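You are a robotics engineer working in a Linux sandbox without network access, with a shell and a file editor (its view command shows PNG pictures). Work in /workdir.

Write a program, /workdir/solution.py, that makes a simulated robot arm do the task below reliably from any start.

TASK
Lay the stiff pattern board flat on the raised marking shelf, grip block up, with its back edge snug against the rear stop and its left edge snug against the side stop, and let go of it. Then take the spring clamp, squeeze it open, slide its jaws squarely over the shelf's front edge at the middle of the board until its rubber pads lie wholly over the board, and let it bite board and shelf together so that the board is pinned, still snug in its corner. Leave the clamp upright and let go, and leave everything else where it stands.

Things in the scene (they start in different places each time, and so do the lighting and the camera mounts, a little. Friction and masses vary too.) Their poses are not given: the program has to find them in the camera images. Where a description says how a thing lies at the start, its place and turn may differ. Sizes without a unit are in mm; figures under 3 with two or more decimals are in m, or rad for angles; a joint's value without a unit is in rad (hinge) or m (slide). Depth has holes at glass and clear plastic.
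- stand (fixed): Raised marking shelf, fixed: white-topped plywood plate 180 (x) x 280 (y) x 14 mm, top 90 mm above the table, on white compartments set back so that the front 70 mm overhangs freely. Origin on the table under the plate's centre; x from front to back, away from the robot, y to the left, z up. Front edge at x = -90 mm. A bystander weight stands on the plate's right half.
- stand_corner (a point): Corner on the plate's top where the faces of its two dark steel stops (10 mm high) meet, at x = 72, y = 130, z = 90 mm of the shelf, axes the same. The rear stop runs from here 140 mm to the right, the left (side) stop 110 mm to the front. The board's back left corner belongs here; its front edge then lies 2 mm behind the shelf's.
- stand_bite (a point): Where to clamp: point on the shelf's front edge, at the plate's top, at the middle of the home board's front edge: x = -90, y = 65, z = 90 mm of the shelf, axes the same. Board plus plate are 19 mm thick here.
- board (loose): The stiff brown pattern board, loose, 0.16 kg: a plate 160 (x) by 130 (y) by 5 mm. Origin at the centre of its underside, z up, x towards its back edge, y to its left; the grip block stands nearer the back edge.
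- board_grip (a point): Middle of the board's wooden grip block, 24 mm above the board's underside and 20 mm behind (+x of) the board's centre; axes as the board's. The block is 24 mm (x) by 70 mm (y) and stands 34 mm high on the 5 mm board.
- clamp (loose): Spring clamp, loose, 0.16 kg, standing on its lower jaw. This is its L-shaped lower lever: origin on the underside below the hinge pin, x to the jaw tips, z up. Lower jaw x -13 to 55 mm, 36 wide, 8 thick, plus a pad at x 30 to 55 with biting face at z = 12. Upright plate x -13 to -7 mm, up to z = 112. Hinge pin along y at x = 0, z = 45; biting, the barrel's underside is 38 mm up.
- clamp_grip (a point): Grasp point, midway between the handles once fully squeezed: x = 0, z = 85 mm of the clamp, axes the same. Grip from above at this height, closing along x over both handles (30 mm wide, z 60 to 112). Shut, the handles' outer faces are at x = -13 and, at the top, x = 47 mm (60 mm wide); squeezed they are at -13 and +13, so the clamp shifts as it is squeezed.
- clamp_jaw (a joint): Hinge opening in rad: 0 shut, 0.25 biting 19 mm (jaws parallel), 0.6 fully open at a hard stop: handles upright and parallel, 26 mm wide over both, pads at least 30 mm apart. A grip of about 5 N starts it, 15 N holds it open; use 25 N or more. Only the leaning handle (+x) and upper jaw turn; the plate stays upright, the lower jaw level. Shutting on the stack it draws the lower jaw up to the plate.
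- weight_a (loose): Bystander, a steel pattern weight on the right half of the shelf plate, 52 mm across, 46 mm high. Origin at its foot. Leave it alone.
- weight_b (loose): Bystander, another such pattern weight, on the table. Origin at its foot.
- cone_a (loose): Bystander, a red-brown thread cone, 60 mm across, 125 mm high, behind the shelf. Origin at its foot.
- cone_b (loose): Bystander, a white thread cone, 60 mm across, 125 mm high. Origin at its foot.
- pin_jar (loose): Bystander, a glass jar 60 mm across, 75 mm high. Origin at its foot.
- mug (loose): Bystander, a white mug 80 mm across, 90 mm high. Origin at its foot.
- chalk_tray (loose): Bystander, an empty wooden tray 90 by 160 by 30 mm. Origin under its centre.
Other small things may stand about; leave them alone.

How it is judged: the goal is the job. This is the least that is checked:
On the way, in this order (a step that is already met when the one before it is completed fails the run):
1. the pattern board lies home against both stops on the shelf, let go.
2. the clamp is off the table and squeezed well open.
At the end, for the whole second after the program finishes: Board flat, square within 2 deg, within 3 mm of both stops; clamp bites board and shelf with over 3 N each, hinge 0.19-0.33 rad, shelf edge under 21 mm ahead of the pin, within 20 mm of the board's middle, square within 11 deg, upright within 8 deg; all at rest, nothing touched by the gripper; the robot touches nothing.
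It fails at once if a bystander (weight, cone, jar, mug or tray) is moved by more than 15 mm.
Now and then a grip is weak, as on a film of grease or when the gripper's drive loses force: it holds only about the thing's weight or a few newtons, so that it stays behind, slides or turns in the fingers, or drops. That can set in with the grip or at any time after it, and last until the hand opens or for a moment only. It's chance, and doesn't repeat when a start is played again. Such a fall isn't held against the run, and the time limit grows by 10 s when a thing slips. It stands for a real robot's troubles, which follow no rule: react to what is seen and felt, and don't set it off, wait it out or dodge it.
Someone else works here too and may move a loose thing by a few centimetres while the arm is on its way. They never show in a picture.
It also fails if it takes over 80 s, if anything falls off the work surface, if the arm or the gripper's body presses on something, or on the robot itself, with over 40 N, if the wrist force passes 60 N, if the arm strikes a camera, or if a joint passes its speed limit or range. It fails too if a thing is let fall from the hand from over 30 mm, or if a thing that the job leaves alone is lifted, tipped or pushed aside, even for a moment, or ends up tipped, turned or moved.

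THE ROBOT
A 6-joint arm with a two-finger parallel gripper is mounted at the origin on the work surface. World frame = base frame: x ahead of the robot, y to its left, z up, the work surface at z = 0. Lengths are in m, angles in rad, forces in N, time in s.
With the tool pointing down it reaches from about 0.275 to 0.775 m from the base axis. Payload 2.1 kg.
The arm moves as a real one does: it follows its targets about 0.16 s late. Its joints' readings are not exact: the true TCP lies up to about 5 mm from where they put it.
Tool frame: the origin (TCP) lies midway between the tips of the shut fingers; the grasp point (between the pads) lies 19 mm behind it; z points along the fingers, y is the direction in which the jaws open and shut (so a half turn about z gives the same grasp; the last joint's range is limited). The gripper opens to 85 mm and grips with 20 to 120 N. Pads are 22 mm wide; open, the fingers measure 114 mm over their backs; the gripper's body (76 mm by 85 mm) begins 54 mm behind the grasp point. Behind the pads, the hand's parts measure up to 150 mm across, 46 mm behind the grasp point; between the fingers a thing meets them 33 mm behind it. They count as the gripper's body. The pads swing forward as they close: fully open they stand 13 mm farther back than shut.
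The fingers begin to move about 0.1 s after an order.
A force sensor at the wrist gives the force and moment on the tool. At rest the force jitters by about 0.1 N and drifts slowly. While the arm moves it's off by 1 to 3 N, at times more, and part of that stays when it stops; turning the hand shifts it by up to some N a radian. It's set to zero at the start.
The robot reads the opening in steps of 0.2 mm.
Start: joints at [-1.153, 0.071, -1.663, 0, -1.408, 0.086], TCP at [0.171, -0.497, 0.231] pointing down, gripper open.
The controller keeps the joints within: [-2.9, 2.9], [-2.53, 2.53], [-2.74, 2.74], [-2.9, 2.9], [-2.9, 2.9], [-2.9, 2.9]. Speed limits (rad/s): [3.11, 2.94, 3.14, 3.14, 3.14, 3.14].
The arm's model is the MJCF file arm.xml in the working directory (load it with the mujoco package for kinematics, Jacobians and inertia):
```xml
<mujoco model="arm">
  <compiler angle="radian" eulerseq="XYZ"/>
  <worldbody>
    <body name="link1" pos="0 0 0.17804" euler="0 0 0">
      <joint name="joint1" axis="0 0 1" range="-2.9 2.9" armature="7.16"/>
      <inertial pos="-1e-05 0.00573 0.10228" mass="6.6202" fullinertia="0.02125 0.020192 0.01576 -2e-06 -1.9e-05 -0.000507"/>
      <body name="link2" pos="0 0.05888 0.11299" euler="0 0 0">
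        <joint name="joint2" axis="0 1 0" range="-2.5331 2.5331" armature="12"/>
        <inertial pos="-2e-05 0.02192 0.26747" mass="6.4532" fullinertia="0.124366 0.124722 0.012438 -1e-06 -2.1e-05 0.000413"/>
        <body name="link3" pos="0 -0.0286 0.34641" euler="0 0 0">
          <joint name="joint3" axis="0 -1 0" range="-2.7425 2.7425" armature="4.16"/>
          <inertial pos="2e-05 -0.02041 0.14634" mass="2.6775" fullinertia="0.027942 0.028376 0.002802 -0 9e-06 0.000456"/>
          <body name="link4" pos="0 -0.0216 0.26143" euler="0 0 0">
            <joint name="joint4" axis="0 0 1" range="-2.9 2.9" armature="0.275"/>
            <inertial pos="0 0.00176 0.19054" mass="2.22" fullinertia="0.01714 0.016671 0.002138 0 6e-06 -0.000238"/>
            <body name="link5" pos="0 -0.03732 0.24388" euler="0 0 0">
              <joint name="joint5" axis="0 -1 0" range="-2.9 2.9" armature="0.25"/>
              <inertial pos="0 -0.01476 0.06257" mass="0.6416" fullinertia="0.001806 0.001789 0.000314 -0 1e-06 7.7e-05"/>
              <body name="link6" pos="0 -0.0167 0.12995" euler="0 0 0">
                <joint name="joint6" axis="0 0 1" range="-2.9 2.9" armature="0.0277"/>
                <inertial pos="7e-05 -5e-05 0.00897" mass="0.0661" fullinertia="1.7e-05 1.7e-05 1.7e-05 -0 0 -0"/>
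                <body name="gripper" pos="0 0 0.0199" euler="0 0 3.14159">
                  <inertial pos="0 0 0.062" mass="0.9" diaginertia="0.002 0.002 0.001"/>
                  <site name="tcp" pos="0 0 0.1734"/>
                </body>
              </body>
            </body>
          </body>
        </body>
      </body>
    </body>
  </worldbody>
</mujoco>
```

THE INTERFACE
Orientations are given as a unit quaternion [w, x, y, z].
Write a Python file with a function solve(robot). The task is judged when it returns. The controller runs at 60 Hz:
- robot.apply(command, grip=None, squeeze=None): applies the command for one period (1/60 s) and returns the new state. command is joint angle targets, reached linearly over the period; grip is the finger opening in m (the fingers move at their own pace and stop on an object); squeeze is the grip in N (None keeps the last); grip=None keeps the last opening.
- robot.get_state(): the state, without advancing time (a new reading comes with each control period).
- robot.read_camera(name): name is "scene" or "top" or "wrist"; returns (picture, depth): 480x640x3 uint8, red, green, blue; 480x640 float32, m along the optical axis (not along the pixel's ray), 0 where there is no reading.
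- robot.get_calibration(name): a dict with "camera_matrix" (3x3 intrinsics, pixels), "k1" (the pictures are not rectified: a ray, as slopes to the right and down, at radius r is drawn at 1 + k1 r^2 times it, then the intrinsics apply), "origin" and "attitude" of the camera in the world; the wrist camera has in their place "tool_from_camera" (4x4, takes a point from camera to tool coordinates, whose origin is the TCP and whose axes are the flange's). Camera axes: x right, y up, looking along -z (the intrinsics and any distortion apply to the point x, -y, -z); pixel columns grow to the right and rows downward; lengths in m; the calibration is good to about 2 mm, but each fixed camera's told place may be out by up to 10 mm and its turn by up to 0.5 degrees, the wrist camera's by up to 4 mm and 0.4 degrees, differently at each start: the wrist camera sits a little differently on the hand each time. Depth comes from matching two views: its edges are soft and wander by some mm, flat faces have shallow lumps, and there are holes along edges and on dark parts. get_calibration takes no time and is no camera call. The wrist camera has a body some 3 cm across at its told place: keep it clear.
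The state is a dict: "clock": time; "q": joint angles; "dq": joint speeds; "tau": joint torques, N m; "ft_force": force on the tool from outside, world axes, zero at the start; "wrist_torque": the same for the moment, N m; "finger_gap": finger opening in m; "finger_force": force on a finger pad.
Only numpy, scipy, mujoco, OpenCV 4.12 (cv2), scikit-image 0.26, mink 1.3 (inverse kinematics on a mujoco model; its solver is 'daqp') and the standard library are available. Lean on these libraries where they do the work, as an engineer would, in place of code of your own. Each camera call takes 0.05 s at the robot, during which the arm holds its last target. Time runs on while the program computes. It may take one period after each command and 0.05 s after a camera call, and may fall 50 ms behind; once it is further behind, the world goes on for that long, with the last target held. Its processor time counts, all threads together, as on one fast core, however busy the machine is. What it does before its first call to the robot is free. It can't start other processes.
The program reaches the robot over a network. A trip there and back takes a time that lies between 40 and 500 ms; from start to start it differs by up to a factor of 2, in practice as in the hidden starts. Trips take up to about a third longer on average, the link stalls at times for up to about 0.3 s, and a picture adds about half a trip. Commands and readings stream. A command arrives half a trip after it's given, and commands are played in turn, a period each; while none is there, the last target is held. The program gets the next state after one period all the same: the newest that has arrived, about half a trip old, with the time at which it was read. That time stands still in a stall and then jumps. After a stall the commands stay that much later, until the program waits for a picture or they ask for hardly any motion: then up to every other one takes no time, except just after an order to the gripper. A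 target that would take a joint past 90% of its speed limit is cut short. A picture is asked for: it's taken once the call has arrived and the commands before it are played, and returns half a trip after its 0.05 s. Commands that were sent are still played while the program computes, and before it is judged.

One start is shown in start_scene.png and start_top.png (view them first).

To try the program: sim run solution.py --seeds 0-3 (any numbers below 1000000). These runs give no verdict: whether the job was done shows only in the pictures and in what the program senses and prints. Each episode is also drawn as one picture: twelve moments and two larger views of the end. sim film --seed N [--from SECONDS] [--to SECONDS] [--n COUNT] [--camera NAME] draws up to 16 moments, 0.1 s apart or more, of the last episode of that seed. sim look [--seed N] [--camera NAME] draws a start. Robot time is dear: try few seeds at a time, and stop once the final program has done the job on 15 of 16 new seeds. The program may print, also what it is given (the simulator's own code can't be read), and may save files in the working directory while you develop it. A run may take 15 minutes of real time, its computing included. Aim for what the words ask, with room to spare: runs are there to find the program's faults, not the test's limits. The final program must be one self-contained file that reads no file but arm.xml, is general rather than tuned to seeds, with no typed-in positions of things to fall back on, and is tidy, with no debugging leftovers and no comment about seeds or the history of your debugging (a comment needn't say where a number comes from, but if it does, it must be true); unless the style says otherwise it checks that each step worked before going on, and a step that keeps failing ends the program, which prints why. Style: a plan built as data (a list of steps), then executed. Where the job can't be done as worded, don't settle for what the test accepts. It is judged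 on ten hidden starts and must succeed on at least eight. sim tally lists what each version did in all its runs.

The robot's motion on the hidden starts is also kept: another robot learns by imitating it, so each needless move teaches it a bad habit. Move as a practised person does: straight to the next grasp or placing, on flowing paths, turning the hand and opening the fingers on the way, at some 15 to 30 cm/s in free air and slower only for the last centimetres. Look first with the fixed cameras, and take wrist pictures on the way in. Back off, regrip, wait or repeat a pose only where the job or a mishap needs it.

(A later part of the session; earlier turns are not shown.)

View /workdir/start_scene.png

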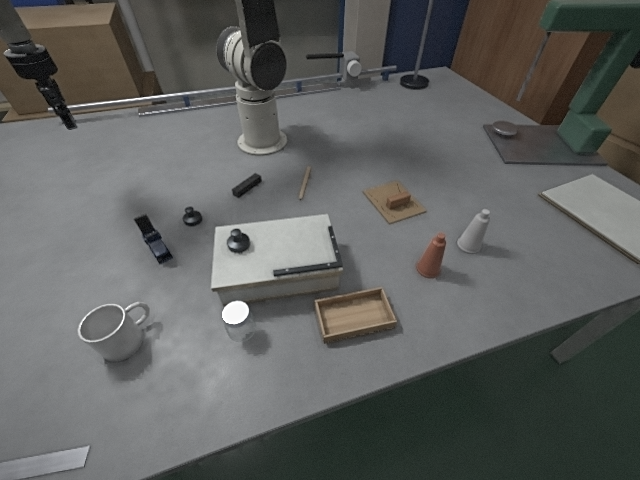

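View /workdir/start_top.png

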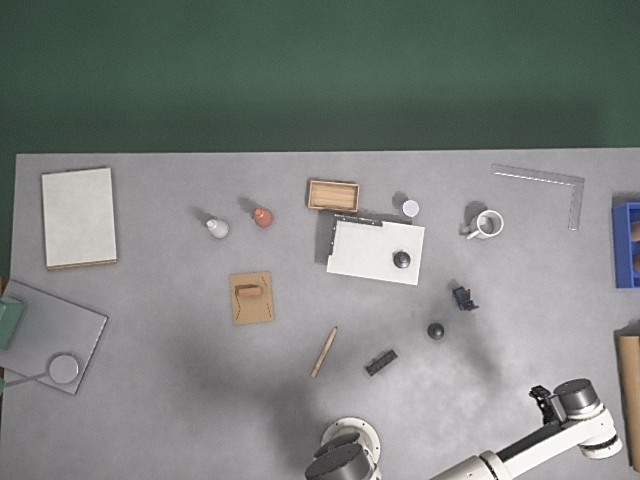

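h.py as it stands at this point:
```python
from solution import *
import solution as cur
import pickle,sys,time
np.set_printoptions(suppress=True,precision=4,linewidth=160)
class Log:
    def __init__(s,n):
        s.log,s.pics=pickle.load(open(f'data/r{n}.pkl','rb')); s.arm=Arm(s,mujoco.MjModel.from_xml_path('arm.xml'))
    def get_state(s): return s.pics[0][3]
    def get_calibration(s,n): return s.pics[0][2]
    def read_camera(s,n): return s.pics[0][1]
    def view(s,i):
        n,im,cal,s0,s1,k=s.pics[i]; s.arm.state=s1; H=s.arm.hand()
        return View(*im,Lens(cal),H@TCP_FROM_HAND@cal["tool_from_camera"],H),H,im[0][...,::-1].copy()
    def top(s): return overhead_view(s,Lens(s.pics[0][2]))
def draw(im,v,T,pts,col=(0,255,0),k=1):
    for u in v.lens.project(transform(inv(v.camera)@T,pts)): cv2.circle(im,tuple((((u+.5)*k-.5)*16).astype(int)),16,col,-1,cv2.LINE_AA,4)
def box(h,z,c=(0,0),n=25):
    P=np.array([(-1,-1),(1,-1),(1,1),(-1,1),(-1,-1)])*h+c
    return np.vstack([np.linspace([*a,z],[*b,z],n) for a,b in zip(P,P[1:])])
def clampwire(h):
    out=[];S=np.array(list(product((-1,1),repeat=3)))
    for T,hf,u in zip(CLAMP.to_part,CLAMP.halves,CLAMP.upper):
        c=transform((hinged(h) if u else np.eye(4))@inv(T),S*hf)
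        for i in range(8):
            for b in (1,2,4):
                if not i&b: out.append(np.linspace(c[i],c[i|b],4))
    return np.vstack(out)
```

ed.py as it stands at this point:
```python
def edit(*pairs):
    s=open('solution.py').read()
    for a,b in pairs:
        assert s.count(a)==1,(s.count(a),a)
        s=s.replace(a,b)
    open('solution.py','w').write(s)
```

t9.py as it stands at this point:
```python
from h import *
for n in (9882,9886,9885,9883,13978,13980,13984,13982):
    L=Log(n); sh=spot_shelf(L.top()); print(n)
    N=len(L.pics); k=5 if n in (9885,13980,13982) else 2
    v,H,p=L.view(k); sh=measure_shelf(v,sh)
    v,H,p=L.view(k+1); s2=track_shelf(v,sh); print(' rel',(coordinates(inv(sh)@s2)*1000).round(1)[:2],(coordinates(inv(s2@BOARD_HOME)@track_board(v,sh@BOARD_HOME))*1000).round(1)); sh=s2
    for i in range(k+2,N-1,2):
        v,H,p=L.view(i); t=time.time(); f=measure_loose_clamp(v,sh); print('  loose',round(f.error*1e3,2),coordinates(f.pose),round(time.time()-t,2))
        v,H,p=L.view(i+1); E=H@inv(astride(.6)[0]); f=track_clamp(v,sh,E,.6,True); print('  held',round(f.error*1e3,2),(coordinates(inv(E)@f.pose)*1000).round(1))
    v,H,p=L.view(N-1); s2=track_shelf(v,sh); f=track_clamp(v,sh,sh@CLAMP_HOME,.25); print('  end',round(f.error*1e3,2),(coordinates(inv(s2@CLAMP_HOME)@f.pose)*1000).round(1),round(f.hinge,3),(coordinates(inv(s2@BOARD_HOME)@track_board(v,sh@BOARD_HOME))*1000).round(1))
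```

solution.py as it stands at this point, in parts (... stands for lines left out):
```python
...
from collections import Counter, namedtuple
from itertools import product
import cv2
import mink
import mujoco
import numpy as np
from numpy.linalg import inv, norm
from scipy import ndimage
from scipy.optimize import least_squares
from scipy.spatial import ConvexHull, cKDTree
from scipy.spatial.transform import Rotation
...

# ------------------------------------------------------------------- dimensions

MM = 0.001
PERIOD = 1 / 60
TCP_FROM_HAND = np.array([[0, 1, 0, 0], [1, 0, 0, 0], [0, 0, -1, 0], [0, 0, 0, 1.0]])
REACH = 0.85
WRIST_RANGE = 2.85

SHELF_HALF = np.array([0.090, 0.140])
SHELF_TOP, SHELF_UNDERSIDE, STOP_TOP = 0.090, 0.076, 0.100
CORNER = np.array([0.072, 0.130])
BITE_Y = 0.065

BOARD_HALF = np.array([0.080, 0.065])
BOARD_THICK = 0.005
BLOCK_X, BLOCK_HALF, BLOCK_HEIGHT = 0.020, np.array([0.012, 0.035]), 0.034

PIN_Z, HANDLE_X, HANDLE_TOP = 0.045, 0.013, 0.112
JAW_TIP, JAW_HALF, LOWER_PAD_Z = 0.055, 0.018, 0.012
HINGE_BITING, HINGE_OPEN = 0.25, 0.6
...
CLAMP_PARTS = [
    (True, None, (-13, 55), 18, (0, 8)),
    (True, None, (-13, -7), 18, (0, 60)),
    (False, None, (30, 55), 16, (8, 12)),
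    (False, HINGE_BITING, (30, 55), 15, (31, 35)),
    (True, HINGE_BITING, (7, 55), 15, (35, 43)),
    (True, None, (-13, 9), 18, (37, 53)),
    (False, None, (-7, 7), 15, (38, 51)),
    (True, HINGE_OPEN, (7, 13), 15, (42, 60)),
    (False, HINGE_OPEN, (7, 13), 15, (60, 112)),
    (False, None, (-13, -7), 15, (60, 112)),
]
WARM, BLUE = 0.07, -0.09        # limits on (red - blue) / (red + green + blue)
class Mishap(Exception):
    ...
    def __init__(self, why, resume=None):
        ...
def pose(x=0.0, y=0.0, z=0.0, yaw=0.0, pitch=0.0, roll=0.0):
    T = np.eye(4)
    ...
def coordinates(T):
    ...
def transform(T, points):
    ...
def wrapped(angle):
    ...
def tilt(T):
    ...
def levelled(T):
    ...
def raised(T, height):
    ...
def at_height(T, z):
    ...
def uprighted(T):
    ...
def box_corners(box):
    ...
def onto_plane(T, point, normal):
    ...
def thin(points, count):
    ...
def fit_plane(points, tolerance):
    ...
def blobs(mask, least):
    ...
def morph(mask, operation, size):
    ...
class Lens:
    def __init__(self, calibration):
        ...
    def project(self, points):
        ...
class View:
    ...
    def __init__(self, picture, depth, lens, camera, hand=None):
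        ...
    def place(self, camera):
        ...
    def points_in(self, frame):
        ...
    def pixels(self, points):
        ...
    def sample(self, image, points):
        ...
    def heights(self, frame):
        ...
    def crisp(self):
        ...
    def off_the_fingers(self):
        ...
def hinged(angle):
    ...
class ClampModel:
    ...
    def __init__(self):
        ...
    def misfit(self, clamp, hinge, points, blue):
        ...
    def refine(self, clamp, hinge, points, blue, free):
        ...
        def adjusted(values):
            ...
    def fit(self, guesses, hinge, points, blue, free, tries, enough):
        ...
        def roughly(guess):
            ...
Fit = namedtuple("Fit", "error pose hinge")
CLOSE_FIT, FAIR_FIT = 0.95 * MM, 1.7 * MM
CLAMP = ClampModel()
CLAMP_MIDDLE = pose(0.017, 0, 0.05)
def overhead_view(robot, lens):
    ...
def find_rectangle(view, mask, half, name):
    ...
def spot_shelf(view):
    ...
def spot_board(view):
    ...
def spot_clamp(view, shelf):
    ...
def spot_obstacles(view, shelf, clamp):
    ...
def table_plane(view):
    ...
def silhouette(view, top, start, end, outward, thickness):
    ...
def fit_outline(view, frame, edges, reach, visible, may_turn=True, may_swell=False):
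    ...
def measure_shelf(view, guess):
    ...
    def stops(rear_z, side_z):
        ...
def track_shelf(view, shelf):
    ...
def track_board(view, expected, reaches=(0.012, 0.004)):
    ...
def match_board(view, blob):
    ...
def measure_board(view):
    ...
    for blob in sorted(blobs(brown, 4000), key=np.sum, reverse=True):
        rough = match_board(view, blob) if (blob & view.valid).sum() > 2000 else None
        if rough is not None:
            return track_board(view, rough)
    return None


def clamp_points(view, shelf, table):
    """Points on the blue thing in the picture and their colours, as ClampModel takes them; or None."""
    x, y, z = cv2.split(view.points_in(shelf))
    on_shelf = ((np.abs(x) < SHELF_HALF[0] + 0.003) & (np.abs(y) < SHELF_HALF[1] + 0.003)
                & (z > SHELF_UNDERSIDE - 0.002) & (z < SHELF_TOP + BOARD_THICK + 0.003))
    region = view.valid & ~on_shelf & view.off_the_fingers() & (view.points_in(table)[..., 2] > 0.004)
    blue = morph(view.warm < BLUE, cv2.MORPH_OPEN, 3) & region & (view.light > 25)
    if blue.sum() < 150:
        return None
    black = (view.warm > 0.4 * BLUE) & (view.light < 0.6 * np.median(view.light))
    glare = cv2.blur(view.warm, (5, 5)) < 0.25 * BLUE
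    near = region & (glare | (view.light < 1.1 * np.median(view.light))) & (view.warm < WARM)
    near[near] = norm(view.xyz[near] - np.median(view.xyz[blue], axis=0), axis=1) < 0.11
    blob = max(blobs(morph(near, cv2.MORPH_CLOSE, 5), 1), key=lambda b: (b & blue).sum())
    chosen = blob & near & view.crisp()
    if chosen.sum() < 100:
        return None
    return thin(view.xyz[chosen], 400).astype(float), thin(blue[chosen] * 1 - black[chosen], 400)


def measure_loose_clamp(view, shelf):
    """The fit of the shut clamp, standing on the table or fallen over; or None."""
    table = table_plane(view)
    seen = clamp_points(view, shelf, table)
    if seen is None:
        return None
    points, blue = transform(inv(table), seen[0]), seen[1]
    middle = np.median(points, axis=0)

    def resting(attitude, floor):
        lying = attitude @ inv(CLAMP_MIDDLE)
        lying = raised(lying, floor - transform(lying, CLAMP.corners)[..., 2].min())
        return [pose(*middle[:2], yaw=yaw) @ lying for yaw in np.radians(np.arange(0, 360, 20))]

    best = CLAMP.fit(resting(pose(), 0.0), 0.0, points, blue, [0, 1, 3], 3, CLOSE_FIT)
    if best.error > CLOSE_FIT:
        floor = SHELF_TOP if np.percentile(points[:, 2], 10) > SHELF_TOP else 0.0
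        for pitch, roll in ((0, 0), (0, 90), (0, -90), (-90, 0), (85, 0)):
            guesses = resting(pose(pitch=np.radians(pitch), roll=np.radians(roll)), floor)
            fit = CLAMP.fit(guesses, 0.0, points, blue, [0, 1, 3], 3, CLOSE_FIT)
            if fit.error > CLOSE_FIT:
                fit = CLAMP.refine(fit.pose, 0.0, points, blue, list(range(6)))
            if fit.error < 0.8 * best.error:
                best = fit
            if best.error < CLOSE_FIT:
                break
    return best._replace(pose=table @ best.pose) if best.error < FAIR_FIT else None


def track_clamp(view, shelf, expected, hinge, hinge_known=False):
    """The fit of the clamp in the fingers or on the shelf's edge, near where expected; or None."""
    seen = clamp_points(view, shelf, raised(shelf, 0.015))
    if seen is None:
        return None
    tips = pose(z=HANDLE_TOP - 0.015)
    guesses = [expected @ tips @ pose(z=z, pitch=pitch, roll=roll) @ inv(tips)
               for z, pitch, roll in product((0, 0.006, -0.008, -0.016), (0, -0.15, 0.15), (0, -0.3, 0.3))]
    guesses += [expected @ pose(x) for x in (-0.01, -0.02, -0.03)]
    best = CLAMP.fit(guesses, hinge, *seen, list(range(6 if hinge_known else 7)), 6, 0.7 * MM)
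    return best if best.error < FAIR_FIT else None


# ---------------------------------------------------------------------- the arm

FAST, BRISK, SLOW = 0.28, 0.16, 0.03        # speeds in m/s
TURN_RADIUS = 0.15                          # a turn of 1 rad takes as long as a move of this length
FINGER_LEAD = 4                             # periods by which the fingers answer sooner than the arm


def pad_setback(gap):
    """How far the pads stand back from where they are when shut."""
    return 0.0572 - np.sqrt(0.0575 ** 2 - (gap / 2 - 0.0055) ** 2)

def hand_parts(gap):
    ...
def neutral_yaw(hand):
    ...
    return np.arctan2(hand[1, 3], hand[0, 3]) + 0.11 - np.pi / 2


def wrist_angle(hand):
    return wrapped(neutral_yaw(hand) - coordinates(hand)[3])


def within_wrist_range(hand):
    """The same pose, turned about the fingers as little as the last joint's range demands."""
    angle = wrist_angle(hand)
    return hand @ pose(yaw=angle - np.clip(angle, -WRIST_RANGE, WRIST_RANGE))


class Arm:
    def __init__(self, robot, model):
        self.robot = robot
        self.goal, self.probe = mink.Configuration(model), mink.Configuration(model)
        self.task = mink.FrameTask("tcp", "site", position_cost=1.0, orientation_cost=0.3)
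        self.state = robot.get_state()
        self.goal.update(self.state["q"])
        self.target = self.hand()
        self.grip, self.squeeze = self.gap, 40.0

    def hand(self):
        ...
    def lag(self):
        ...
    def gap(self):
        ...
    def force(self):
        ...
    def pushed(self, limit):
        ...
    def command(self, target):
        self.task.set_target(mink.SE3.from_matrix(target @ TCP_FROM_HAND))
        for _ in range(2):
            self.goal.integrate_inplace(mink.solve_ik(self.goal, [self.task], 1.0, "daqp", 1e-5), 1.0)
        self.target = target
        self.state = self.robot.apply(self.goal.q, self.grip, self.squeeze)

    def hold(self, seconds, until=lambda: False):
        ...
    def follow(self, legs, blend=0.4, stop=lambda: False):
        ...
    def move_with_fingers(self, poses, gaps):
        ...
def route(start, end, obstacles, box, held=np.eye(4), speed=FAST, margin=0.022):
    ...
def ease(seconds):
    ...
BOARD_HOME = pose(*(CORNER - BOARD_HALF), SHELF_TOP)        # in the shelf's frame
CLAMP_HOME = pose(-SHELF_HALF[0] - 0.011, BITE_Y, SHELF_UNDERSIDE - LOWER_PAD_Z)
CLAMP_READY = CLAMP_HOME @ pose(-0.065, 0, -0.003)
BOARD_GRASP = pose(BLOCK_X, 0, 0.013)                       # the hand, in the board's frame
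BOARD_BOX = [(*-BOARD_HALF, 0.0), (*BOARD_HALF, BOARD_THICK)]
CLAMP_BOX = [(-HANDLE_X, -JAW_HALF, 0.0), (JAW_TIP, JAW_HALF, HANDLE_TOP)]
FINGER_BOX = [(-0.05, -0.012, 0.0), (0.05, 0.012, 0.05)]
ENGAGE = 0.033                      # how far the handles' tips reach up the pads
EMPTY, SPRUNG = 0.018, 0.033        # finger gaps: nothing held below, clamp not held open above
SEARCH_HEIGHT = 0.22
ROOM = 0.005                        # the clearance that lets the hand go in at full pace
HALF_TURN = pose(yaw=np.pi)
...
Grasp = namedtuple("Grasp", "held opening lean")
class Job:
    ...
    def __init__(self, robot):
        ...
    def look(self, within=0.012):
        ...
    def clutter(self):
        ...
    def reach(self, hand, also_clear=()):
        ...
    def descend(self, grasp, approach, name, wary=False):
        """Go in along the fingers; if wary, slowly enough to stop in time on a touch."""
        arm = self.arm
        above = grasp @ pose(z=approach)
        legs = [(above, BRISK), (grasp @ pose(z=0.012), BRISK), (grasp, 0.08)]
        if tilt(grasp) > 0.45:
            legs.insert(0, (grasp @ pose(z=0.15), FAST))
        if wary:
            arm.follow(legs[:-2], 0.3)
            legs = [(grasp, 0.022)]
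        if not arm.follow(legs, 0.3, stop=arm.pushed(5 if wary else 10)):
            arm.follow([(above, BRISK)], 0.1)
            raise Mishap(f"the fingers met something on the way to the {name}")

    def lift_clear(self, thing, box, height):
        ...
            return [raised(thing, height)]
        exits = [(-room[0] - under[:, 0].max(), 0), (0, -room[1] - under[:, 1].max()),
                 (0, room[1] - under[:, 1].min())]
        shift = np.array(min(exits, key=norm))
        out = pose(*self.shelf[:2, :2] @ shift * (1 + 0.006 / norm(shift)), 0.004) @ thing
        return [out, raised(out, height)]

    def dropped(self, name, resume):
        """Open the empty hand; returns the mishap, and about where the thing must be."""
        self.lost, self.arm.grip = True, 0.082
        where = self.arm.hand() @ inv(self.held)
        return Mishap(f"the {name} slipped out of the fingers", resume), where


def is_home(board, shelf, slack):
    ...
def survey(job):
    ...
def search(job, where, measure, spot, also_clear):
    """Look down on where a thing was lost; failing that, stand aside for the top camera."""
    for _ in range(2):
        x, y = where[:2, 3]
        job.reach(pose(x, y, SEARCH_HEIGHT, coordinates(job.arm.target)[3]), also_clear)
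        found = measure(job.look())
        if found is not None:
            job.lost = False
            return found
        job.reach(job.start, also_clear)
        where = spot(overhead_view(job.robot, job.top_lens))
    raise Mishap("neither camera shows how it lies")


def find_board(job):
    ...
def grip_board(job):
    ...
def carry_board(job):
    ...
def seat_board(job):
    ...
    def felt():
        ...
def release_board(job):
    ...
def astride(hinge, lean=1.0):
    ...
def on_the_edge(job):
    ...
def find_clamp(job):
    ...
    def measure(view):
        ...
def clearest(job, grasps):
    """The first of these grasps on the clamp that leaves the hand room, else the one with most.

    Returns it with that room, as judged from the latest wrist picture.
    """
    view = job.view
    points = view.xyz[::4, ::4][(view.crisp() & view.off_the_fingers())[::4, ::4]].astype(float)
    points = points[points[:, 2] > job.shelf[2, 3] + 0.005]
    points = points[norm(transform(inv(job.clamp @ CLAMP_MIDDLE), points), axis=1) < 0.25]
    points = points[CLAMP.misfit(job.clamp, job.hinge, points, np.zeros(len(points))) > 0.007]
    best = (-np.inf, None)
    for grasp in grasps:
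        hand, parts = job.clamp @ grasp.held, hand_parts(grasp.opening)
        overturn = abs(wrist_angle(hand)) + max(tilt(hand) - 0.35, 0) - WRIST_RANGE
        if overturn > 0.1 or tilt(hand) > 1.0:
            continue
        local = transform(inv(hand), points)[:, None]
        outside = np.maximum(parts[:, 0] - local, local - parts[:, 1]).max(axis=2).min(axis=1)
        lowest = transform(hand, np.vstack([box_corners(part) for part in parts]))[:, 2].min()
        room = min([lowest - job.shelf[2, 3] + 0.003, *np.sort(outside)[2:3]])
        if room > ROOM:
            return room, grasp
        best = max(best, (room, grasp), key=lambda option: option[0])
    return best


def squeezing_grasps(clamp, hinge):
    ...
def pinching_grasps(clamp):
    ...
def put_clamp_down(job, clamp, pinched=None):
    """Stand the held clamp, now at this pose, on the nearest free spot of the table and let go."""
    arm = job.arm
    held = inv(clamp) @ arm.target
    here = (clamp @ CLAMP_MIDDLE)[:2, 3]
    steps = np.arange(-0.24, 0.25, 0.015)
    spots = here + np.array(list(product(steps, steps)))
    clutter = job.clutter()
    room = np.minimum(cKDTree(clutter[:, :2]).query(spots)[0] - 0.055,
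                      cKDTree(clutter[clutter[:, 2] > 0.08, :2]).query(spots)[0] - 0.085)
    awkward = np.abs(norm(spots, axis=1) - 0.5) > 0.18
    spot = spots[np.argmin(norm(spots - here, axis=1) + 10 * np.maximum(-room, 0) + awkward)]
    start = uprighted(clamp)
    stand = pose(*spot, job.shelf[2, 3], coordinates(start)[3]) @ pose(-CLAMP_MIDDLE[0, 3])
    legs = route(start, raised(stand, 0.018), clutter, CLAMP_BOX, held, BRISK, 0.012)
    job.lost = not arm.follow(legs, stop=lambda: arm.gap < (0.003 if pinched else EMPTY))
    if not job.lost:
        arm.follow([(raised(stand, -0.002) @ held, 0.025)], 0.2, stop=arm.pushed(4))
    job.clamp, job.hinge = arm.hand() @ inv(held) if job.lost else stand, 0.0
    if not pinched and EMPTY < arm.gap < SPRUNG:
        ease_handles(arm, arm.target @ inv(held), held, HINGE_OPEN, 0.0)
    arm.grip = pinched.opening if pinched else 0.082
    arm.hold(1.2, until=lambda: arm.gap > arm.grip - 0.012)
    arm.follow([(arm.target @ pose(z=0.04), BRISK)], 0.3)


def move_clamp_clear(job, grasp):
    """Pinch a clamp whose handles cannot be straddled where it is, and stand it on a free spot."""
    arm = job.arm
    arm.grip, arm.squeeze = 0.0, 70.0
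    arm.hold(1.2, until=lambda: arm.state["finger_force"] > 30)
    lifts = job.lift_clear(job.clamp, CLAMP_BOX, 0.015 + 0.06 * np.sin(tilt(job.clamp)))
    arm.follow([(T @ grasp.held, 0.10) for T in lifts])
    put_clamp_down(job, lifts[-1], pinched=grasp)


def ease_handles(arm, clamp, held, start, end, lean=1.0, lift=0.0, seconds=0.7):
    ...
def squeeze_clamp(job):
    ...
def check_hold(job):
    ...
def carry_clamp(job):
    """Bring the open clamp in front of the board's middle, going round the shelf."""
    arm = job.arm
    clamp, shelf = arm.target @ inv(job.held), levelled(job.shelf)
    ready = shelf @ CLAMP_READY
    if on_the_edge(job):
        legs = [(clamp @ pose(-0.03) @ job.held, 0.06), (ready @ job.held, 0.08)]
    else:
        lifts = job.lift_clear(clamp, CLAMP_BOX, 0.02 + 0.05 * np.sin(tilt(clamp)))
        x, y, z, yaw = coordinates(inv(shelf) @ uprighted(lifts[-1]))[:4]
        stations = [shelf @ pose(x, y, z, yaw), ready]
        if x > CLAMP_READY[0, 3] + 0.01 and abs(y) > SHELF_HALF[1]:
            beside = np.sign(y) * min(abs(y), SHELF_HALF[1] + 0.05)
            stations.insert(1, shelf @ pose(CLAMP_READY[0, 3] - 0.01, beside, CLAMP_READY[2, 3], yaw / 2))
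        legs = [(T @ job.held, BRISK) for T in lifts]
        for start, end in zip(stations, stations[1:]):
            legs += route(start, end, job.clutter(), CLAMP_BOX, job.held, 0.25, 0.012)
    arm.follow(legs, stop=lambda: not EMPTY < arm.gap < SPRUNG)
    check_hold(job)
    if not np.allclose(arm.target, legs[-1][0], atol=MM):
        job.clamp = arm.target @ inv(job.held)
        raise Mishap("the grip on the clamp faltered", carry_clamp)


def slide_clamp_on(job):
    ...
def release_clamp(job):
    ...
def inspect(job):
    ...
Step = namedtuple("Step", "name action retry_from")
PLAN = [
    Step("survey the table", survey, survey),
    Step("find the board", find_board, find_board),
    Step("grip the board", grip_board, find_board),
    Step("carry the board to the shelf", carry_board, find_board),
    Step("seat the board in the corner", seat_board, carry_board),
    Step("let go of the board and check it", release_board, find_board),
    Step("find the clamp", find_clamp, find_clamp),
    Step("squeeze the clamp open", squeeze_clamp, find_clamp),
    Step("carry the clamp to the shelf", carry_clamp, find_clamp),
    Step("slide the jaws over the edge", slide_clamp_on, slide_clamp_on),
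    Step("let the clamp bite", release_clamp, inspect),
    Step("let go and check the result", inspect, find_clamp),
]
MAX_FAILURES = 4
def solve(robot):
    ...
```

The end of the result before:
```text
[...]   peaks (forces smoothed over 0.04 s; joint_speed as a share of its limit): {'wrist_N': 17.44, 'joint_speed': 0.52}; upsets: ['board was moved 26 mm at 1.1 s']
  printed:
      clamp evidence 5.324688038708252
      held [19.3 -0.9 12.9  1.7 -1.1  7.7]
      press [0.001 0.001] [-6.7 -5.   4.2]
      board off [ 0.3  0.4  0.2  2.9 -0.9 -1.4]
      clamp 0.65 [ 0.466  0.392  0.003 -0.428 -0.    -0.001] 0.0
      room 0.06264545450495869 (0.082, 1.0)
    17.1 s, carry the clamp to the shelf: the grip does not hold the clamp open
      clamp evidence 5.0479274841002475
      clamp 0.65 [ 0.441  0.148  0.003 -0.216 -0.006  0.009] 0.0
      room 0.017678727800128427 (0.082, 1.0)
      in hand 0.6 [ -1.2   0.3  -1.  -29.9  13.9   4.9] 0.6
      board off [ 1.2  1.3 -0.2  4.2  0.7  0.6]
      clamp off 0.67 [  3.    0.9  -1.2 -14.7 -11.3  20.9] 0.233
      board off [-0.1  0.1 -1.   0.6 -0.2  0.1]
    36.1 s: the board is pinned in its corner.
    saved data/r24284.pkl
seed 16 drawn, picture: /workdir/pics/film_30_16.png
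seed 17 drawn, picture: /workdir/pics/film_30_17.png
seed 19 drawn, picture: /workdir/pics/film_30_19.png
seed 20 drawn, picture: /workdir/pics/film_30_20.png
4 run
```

```bash
cd /workdir; cat > t13.py <<'E'
from h import *
L=Log(24278)
for q,g,sq,s in L.log[::12]:
    if s['clock']>24: L.arm.state={'q':q}; print(round(s['clock'],1),q.round(2),coordinates(L.arm.hand()).round(2),round(s['finger_gap'],3))
ims=[p[1][0][...,::-1] for p in L.pics[5:] if p[0]=='wrist']
L=Log(24284); ims+=[p[1][0][...,::-1] for p in L.pics[5:8] if p[0]=='wrist']
L=Log(24282); ims+=[p[1][0][...,::-1] for p in L.pics[-2:]]
cv2.imwrite('pics/a.png',np.vstack([np.hstack(ims[:3]),np.hstack(ims[3:6])]))
E
python t13.py
```

View /workdir/pics/a.png

```text
24.2 [-0.57  0.18 -1.56  0.   -1.4   0.67] [ 0.45 -0.34  0.22 -2.81  0.   -0.  ] 0.082
24.4 [-0.5   0.24 -1.5   0.   -1.4   0.74] [ 0.49 -0.32  0.22 -2.81  0.   -0.  ] 0.082
24.6 [-0.48  0.25 -1.49  0.   -1.4   0.76] [ 0.5  -0.31  0.22 -2.81  0.    0.  ] 0.082
25.4 [-0.49  0.27 -1.47  0.01 -1.42  0.74] [ 0.5  -0.31  0.22 -2.8  -0.   -0.02] 0.082
25.6 [-0.57  0.55 -1.16  0.11 -1.6   0.57] [ 0.52 -0.34  0.19 -2.71 -0.   -0.21] 0.08
25.8 [-0.61  1.   -0.59  0.18 -1.95  0.44] [ 0.55 -0.38  0.16 -2.59 -0.   -0.44] 0.08
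26.0 [-0.62  1.43 -0.05  0.2  -2.3   0.34] [ 0.53 -0.38  0.12 -2.45 -0.01 -0.67] 0.08
26.1 [-0.62  0.87 -1.08  0.06 -1.93  0.14] [ 0.4  -0.32  0.09 -2.32 -0.04 -0.75] 0.08
26.3 [-0.62  1.53 -0.01  0.2  -2.34  0.3 ] [ 0.52 -0.37  0.08 -2.41 -0.01 -0.76] 0.08
26.6 [-0.61  1.74  0.32  0.23 -2.45  0.35] [ 0.51 -0.36  0.06 -2.41 -0.01 -0.76] 0.08
26.8 [-0.61  1.34 -0.4   0.18 -2.13  0.28] [ 0.51 -0.35  0.04 -2.42 -0.01 -0.76] 0.08
27.0 [-0.6   1.67  0.13  0.23 -2.32  0.35] [ 0.53 -0.35  0.02 -2.43 -0.   -0.76] 0.08
27.2 [-0.6   1.72  0.19  0.24 -2.34  0.36] [ 0.53 -0.35  0.01 -2.43 -0.   -0.76] 0.08
27.3 [-0.6   1.72  0.19  0.24 -2.34  0.36] [ 0.53 -0.35  0.01 -2.43 -0.   -0.76] 0.08
27.6 [-0.62  1.71  0.19  0.27 -2.34  0.41] [ 0.53 -0.35  0.02 -2.48 -0.   -0.76] 0.071
27.8 [-0.66  1.76  0.28  0.37 -2.36  0.54] [ 0.53 -0.36  0.02 -2.61 -0.   -0.76] 0.062
28.0 [-0.69  1.82  0.41  0.45 -2.38  0.67] [ 0.53 -0.36  0.03 -2.71  0.   -0.76] 0.052
28.2 [-0.7   1.83  0.42  0.46 -2.38  0.69] [ 0.53 -0.37  0.03 -2.73  0.   -0.76] 0.036
28.4 [-0.7   1.83  0.43  0.46 -2.39  0.69] [ 0.53 -0.37  0.03 -2.73  0.   -0.76] 0.025
28.6 [-0.7   1.81  0.43  0.48 -2.41  0.71] [ 0.53 -0.37  0.05 -2.73  0.   -0.76] 0.025
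28.8 [-0.7   1.78  0.45  0.5  -2.45  0.74] [ 0.53 -0.36  0.08 -2.73  0.   -0.75] 0.025
28.9 [-0.67  1.92  0.81  0.45 -2.51  0.79] [ 0.52 -0.36  0.11 -2.73  0.   -0.58] 0.025
29.2 [-0.59  2.09  1.24  0.23 -2.49  0.74] [ 0.52 -0.34  0.13 -2.73  0.   -0.25] 0.025
29.4 [-0.47  2.23  1.56 -0.08 -2.41  0.63] [ 0.51 -0.33  0.15 -2.73  0.    0.08] 0.025
29.6 [-0.32  2.4   1.83 -0.39 -2.24  0.54] [ 0.5  -0.31  0.18 -2.73  0.    0.41] 0.025
```

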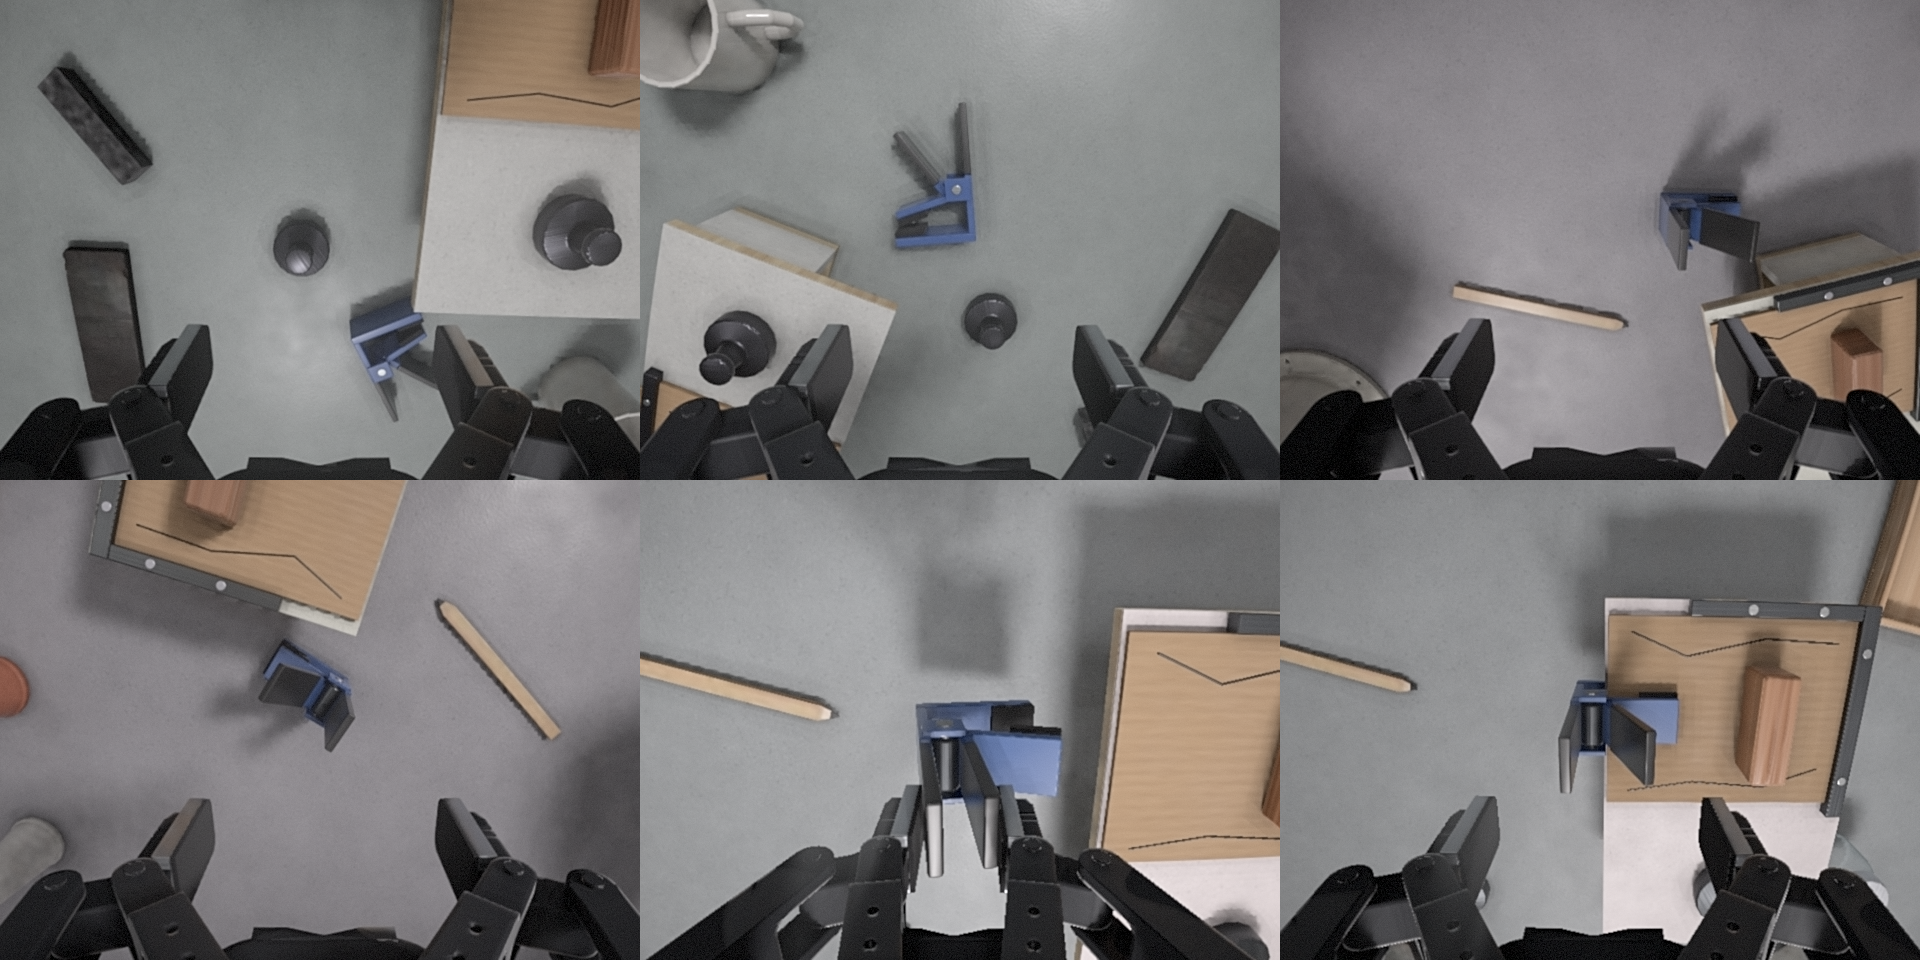

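```bash
cd /workdir; python - <<'E'
from ed import edit
s=open('solution.py').read()
a=s.index("def clamp_points"); b=s.index("def measure_loose_clamp")
edit((s[a:b],'''def clamp_points(view, shelf, table):
    """Points on the blue thing in the picture and their colours, as ClampModel takes them; or None."""
    x, y, z = cv2.split(view.points_in(shelf))
    on_shelf = ((np.abs(x) < SHELF_HALF[0] + 0.003) & (np.abs(y) < SHELF_HALF[1] + 0.003)
                & (z < SHELF_TOP + BOARD_THICK + 0.003)
                & ((z > SHELF_UNDERSIDE - 0.002) | (x > OVERHANG - SHELF_HALF[0] - 0.004)))
    usual = np.median(view.light[::4, ::4])
    glare = cv2.blur(view.warm, (5, 5)) < 0.25 * BLUE
    region = (view.crisp() & ~on_shelf & view.off_the_fingers() & (view.points_in(table)[..., 2] > 0.004)
              & (glare | (view.light < 1.1 * usual)) & (view.warm < WARM))
    blue = (morph(view.warm < BLUE, cv2.MORPH_OPEN, 3) & (view.light > 25))[region]
    black = ((view.warm > 0.4 * BLUE) & (view.light < 0.6 * usual))[region]
    if blue.sum() < 60:
        return None
    points, cell, span = view.xyz[region].astype(float), 0.005, 24
    cells = np.round((points - np.median(points[blue], axis=0)) / cell).astype(int) + span
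    near = np.all((cells >= 0) & (cells <= 2 * span), axis=1)
    points, blue, black, cells = points[near], blue[near], black[near], tuple(cells[near].T)
    filled = np.zeros((2 * span + 1,) * 3, bool)
    filled[cells] = True
    cluster = ndimage.label(filled, np.ones((3, 3, 3)))[0][cells]
    blue_count = np.bincount(cluster, blue)
    chosen = blue_count[cluster] > 0.05 * blue_count.max()
    return thin(points[chosen], 400), thin(blue[chosen] * 1 - black[chosen], 400)


'''),
("CORNER = np.array","OVERHANG = 0.070\nCORNER = np.array"),
("WRIST_RANGE = 2.85\n","""WRIST_RANGE = 2.85
SHOULDER, ARM_SPAN, HAND_LENGTH = np.array([0, 0, 0.291]), 0.83, 0.323      # span: shoulder to wrist, elbow bent
"""),
('''        self.state = robot.get_state()
        self.goal.update''','''        model.joint("joint3").range[1] = -0.2       # keep the elbow up
        self.limits = [mink.ConfigurationLimit(model, min_distance_from_limits=0.02)]
        self.state = robot.get_state()
        self.goal.update'''),
('''        for _ in range(2):
            self.goal.integrate_inplace(mink.solve_ik(self.goal, [self.task], 1.0, "daqp", 1e-5), 1.0)
''','''        for _ in range(2):
            change = mink.solve_ik(self.goal, [self.task], 1.0, "daqp", 1e-4, limits=self.limits)
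            self.goal.integrate_inplace(change / max(1.0, np.abs(change).max() / JOINT_STEP), 1.0)
'''),
("FINGER_LEAD = 4 ","JOINT_STEP = 0.02                           # the most a joint turns in one of a period's two IK steps\nFINGER_LEAD = 4 "),
("def within_wrist_range(hand):",'''def reachable(hand):
    overturn = abs(wrist_angle(hand)) + max(tilt(hand) - 0.35, 0) - WRIST_RANGE
    wrist = transform(hand, [0, 0, HAND_LENGTH + 0.06])
    return overturn < 0.1 and tilt(hand) < 1.0 and norm(wrist - SHOULDER) < ARM_SPAN


def within_wrist_range(hand):'''),
('''        overturn = abs(wrist_angle(hand)) + max(tilt(hand) - 0.35, 0) - WRIST_RANGE
        if overturn > 0.1 or tilt(hand) > 1.0:
''','''        if not reachable(hand):
'''),
("legs.insert(0, (grasp @ pose(z=0.15), FAST))","legs.insert(0, (raised(above, 0.08), BRISK))"),
('''    for _ in range(2):
        x, y = where[:2, 3]
        job.reach(pose(x, y, SEARCH_HEIGHT, coordinates(job.arm.target)[3]), also_clear)
''','''    for _ in range(2):
        job.reach(pose(*where[:2, 3], SEARCH_HEIGHT, coordinates(job.shelf)[3]), also_clear)
'''),
('''    best = CLAMP.fit(guesses, hinge, *seen, list(range(6 if hinge_known else 7)), 6, 0.7 * MM)
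''','''    best = CLAMP.fit(guesses, hinge, *seen, list(range(6)), 6, 0.75 * MM)
    if best.error > CLOSE_FIT and not hinge_known:
        best = CLAMP.refine(best.pose, hinge, *seen, list(range(7)))
'''),
# re-laying a side-lying clamp, and headroom for righting one
('''    lifts = job.lift_clear(job.clamp, CLAMP_BOX, 0.015 + 0.06 * np.sin(tilt(job.clamp)))
''','''    lifts = job.lift_clamp(job.clamp)
'''),
("        lifts = job.lift_clear(clamp, CLAMP_BOX, 0.02 + 0.05 * np.sin(tilt(clamp)))\n","        lifts = job.lift_clamp(clamp)\n"),
("        stations = [shelf @ pose(x, y, z, yaw), ready]\n","""        if tilt(clamp) > 0.5:
            x, y, yaw = *(inv(shelf) @ lifts[-1] @ job.held)[:2, 3], 0.0
        stations = [shelf @ pose(x, y, z, yaw), ready]
"""),
("        for start, end in zip(stations, stations[1:]):","""        if tilt(clamp) > 0.5:
            legs.append((stations[0] @ job.held, BRISK))
        for start, end in zip(stations, stations[1:]):"""),
("    def dropped(self, name, resume):",'''    def lift_clamp(self, clamp):
        """The same for the clamp; a fallen one goes high enough to be swung about."""
        height = 0.02
        if tilt(clamp) > 0.5:
            clutter = self.clutter()
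            near = norm(clutter[:, :2] - (clamp @ CLAMP_MIDDLE)[:2, 3], axis=1) < 0.15
            height += clutter[near, 2].max(initial=0.04)
        return self.lift_clear(clamp, CLAMP_BOX, height)

    def dropped(self, name, resume):'''),
('''    start = uprighted(clamp)
    stand = pose(*spot, job.shelf[2, 3], coordinates(start)[3]) @ pose(-CLAMP_MIDDLE[0, 3])
    legs = route(start, raised(stand, 0.018), clutter, CLAMP_BOX, held, BRISK, 0.012)
''','''    start, floor = uprighted(clamp), job.shelf[2, 3]
    stand = pose(*spot, floor, coordinates(start)[3]) @ pose(-CLAMP_MIDDLE[0, 3])
    if tilt(clamp) > 0.5:
        stand = pose(*spot, floor, coordinates(job.shelf)[3]) @ pose(-CLAMP_MIDDLE[0, 3])
        if not reachable(stand @ held):     # lay it down again, turned for a slantwise grasp
            stand = pose(*spot, floor + JAW_HALF, np.arctan2(spot[1], spot[0]),
                         roll=np.sign(clamp[2, 1]) * np.pi / 2) @ inv(CLAMP_MIDDLE)
        legs = [(at_height(stand, clamp[2, 3]) @ held, BRISK), (raised(stand, 0.018) @ held, BRISK)]
    else:
        legs = route(start, raised(stand, 0.018), clutter, CLAMP_BOX, held, BRISK, 0.012)
'''),
('''    clutter = job.clutter()
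    room = np.minimum(cKDTree(clutter[:, :2]).query(spots)[0] - 0.055,
                      cKDTree(clutter[clutter[:, 2] > 0.08, :2]).query(spots)[0] - 0.085)
    awkward = np.abs(norm(spots, axis=1) - 0.5) > 0.18
''','''    clutter = job.clutter()
    room = np.minimum(cKDTree(clutter[:, :2]).query(spots)[0] - 0.055,
                      cKDTree(clutter[clutter[:, 2] > 0.08, :2]).query(spots)[0] - 0.085)
    room -= 0.025 * (tilt(clamp) > 0.5)
    awkward = (np.abs(norm(spots, axis=1) - 0.5) > 0.16) | (spots[:, 0] < 0.2)
'''),
)
E
cat > t14.py <<'E'
from h import *
for n,idx in ((24278,(4,5,7)),(24284,(5,7)),(19423,(5,)),(24282,(5,)),(24281,(5,)),(19419,(5,))):
    L=Log(n); sh=spot_shelf(L.top()); v,H,p=L.view(2); sh=measure_shelf(v,sh)
    for i in idx:
        v,H,p=L.view(i); t=time.time(); f=measure_loose_clamp(v,sh); print(n,i,f and (round(f.error*1e3,2),coordinates(f.pose).round(3)),round(time.time()-t,2))
        if f:
            class J: view=v;shelf=sh;clamp=f.pose;hinge=0.
            for G in (squeezing_grasps(f.pose,0),pinching_grasps(f.pose)):
                r,g=clearest(J,G); print('     ',round(r,4),g and (g[1:],coordinates(f.pose@g.held).round(2)),round(time.time()-t,2))
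E
OMP_NUM_THREADS=1 python t14.py; sed -i 's/13982):/13982,21415):/' t9.py;  OMP_NUM_THREADS=1 python t9.py
```

```text
24278 4 (np.float64(0.62), array([ 0.534, -0.434,  0.005,  0.098, -0.004, -0.006])) 0.02
      0.0367 ((0.082, 1.0), array([ 0.54, -0.43,  0.07,  0.1 ,  0.3 , -0.01])) 0.02
      0.0724 ((0.026, None), array([ 0.52, -0.43,  0.09, -3.04,  0.  ,  0.01])) 0.03
24278 5 None 0.22
24278 7 None 0.2
24284 5 (np.float64(0.7), array([ 0.44 ,  0.144,  0.001, -0.241, -0.003, -0.008])) 0.02
      0.0121 ((0.082, 1.0), array([ 0.45,  0.14,  0.07, -0.24,  0.3 , -0.01])) 0.02
      0.0361 ((0.026, None), array([0.43, 0.15, 0.09, 2.9 , 0.  , 0.01])) 0.03
24284 7 (np.float64(0.73), array([ 0.441,  0.148,  0.003, -0.212, -0.006,  0.009])) 0.03
      0.0176 ((0.082, 1.0), array([ 0.45,  0.15,  0.07, -0.21,  0.29,  0.01])) 0.03
      0.0379 ((0.026, None), array([ 0.43,  0.15,  0.09, -0.21, -0.01,  0.01])) 0.04
19423 5 (np.float64(0.72), array([ 0.515, -0.192,  0.01 ,  0.924, -0.007, -0.315])) 0.05
      -0.0071 ((0.074, 0.3), array([ 0.51, -0.17,  0.07,  0.9 ,  0.08, -0.32])) 0.06
      0.017 ((0.026, None), array([ 0.48, -0.18,  0.09,  0.92, -0.01,  0.18])) 0.07
24282 5 (np.float64(0.83), array([ 0.538,  0.109,  0.002, -0.115, -0.015,  0.002])) 0.02
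      0.0094 ((0.074, 0.3), array([ 0.55,  0.11,  0.07, -0.12,  0.08,  0.  ])) 0.03
      0.0107 ((0.026, None), array([ 0.53,  0.11,  0.09, -0.12, -0.01,  0.  ])) 0.03
24281 5 (np.float64(0.68), array([ 0.488,  0.145,  0.01 , -0.361, -0.018,  0.007])) 0.03
      0.019 ((0.082, 1.0), array([ 0.49,  0.14,  0.07, -0.36,  0.28,  0.01])) 0.04
      0.0403 ((0.026, None), array([ 0.48,  0.15,  0.1 , -0.36, -0.02,  0.01])) 0.04
19419 5 (np.float64(0.92), array([ 0.483, -0.172,  0.006,  0.036,  0.001, -0.001])) 0.02
      0.0499 ((0.082, 1.0), array([ 0.49, -0.17,  0.07,  0.04,  0.3 , -0.  ])) 0.02
      0.0481 ((0.026, None), array([ 0.47, -0.17,  0.09, -3.11, -0.  ,  0.  ])) 0.02
9882
 rel [0.  0.3] [ 0.6  0.   0.7  1.7 -1.5  1.1]
  loose 0.78 [ 0.4243 -0.3696  0.0029 -0.4189  0.0011 -0.0033] 0.02
  held 0.55 [ -0.2   2.5  -0.9 -15.3  11.7  14.7]
  end 0.56 [  2.2  -0.   -1.4 -10.7   4.6  19.9] 0.25 [-0.4 -0.2 -1.2  1.9 -0.   0.8]
9886
 rel [-0.4  0.4] [ 0.2  0.5  0.3  2.1 -1.   1.6]
  loose 0.65 [ 0.3912 -0.3032  0.0027 -0.1103  0.     -0.0044] 0.02
  held 0.59 [ -2.6   2.5  -0.8 -16.1  -8.5  18.8]
  end 0.65 [ 2.8  0.8 -1.5 -2.2 -0.1 12.8] 0.25 [-0.4  0.2 -1.2  1.6 -0.4  0.8]
9885
 rel [-0.1  0.4] [-0.3  0.1  0.  -1.  -0.4 -0.3]
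  loose 0.67 [ 0.5729 -0.4006  0.0027 -0.0212 -0.0069 -0.0033] 0.02
  held 0.62 [ 1.7  3.3 -1.  -4.5 -3.5  7. ]
  end 0.7 [  1.7   2.6  -0.7 -31.   -2.3  19.9] 0.25 [ 0.2 -0.3  0.1 -1.5 -2.2 -1.4]
9883
 rel [-0.3  0.5] [-0.4 -0.4  0.3 -4.3 -0.7  0.7]
  loose 0.79 [ 0.4997 -0.4332  0.0032  0.2326  0.001  -0.0063] 0.02
  held 0.62 [ -1.1   4.3  -0.6 -13.8  10.8  15.3]
  end 0.87 [  3.6   1.8  -1.8 -12.4  -2.8  21.9] 0.25 [ 0.5 -0.5 -1.3 -4.5  0.4  1.1]
13978
 rel [-0.7  0.1] [ 0.5  0.2  0.5  0.  -1.5  0.6]
  loose 0.68 [ 0.5584 -0.3075  0.0009 -0.0134 -0.0009 -0.0035] 0.02
  held 0.62 [ -1.    2.9  -0.8  -1.9   6.1 -15.5]
  end 0.64 [  1.2   1.9  -1.  -21.7   1.8  20.6] 0.25 [-0.2 -0.2 -0.6 -1.4  0.5 -1. ]
13980
 rel [-1.7 -0.6] [ 0.8  0.2  0.5  1.  -0.6 -0.2]
  loose 0.7 [ 0.46    0.34   -0.0015 -0.1312 -0.009   0.0007] 0.02
  held 0.65 [  1.2  -0.3   0.2 -21.5  -4.5  17.2]
  loose 0.66 [ 0.439   0.0754 -0.0035 -0.2033 -0.0087 -0.0036] 0.02
  held 0.64 [  4.    0.6   2.9 -14.9 -11.  -22.5]
  loose 0.64 [ 0.4398  0.0773 -0.0039 -0.2016 -0.0083 -0.004 ] 0.02
  held 0.56 [ 3.1  1.8  3.2 -7.5 -8.3 -3.3]
  end 0.63 [ 6.  -3.1 -1.  69.6  2.6 12. ] 0.25 [ 0.5 -0.4 -0.6 -1.2 -3.1 -3.4]
13984
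 rel [0. 0.] [ 0.4  0.1  0.3 -0.1  0.5  0.1]
  loose 0.64 [ 0.3805  0.3166  0.0021 -0.6717  0.002   0.0034] 0.02
  held 0.57 [ 0.5  1.   0.1 -4.4  4.7 12.3]
  end 0.6 [  4.1   0.8  -2.4  13.3 -12.1  18. ] 0.25 [-0.2  0.2 -1.6  1.6 -3.3  0.8]
13982
 rel [ 0. -0.] [ 0.6  0.8  0.2  3.7 -0.8 -0.4]
  loose 0.67 [ 0.3795  0.4606  0.0062  0.2451 -0.0007 -0.0049] 0.02
  held 0.61 [-2.8 -0.6 -1.4 -7.4  0.4 -4.4]
  end 0.58 [-1.1  0.8 -0.9  8.  -8.5 15.9] 0.25 [-0.9  0.4 -0.2  3.6 -2.6 -1.5]
21415
 rel [-0.4 -0.3] [ 0.1  0.  -0.  -0.7 -1.2 -0.9]
  loose 0.7 [ 0.3321 -0.3667  0.0038  0.0882 -0.0051 -0.0004] 0.02
  held 0.62 [  1.1   2.7  -0.6 -12.8   7.8  17.8]
  end 0.69 [  3.9   1.4  -0.9 -16.6   0.3  24.6] 0.25 [ 0.  -0.  -0.6 -1.6  0.8 -0.8]
```

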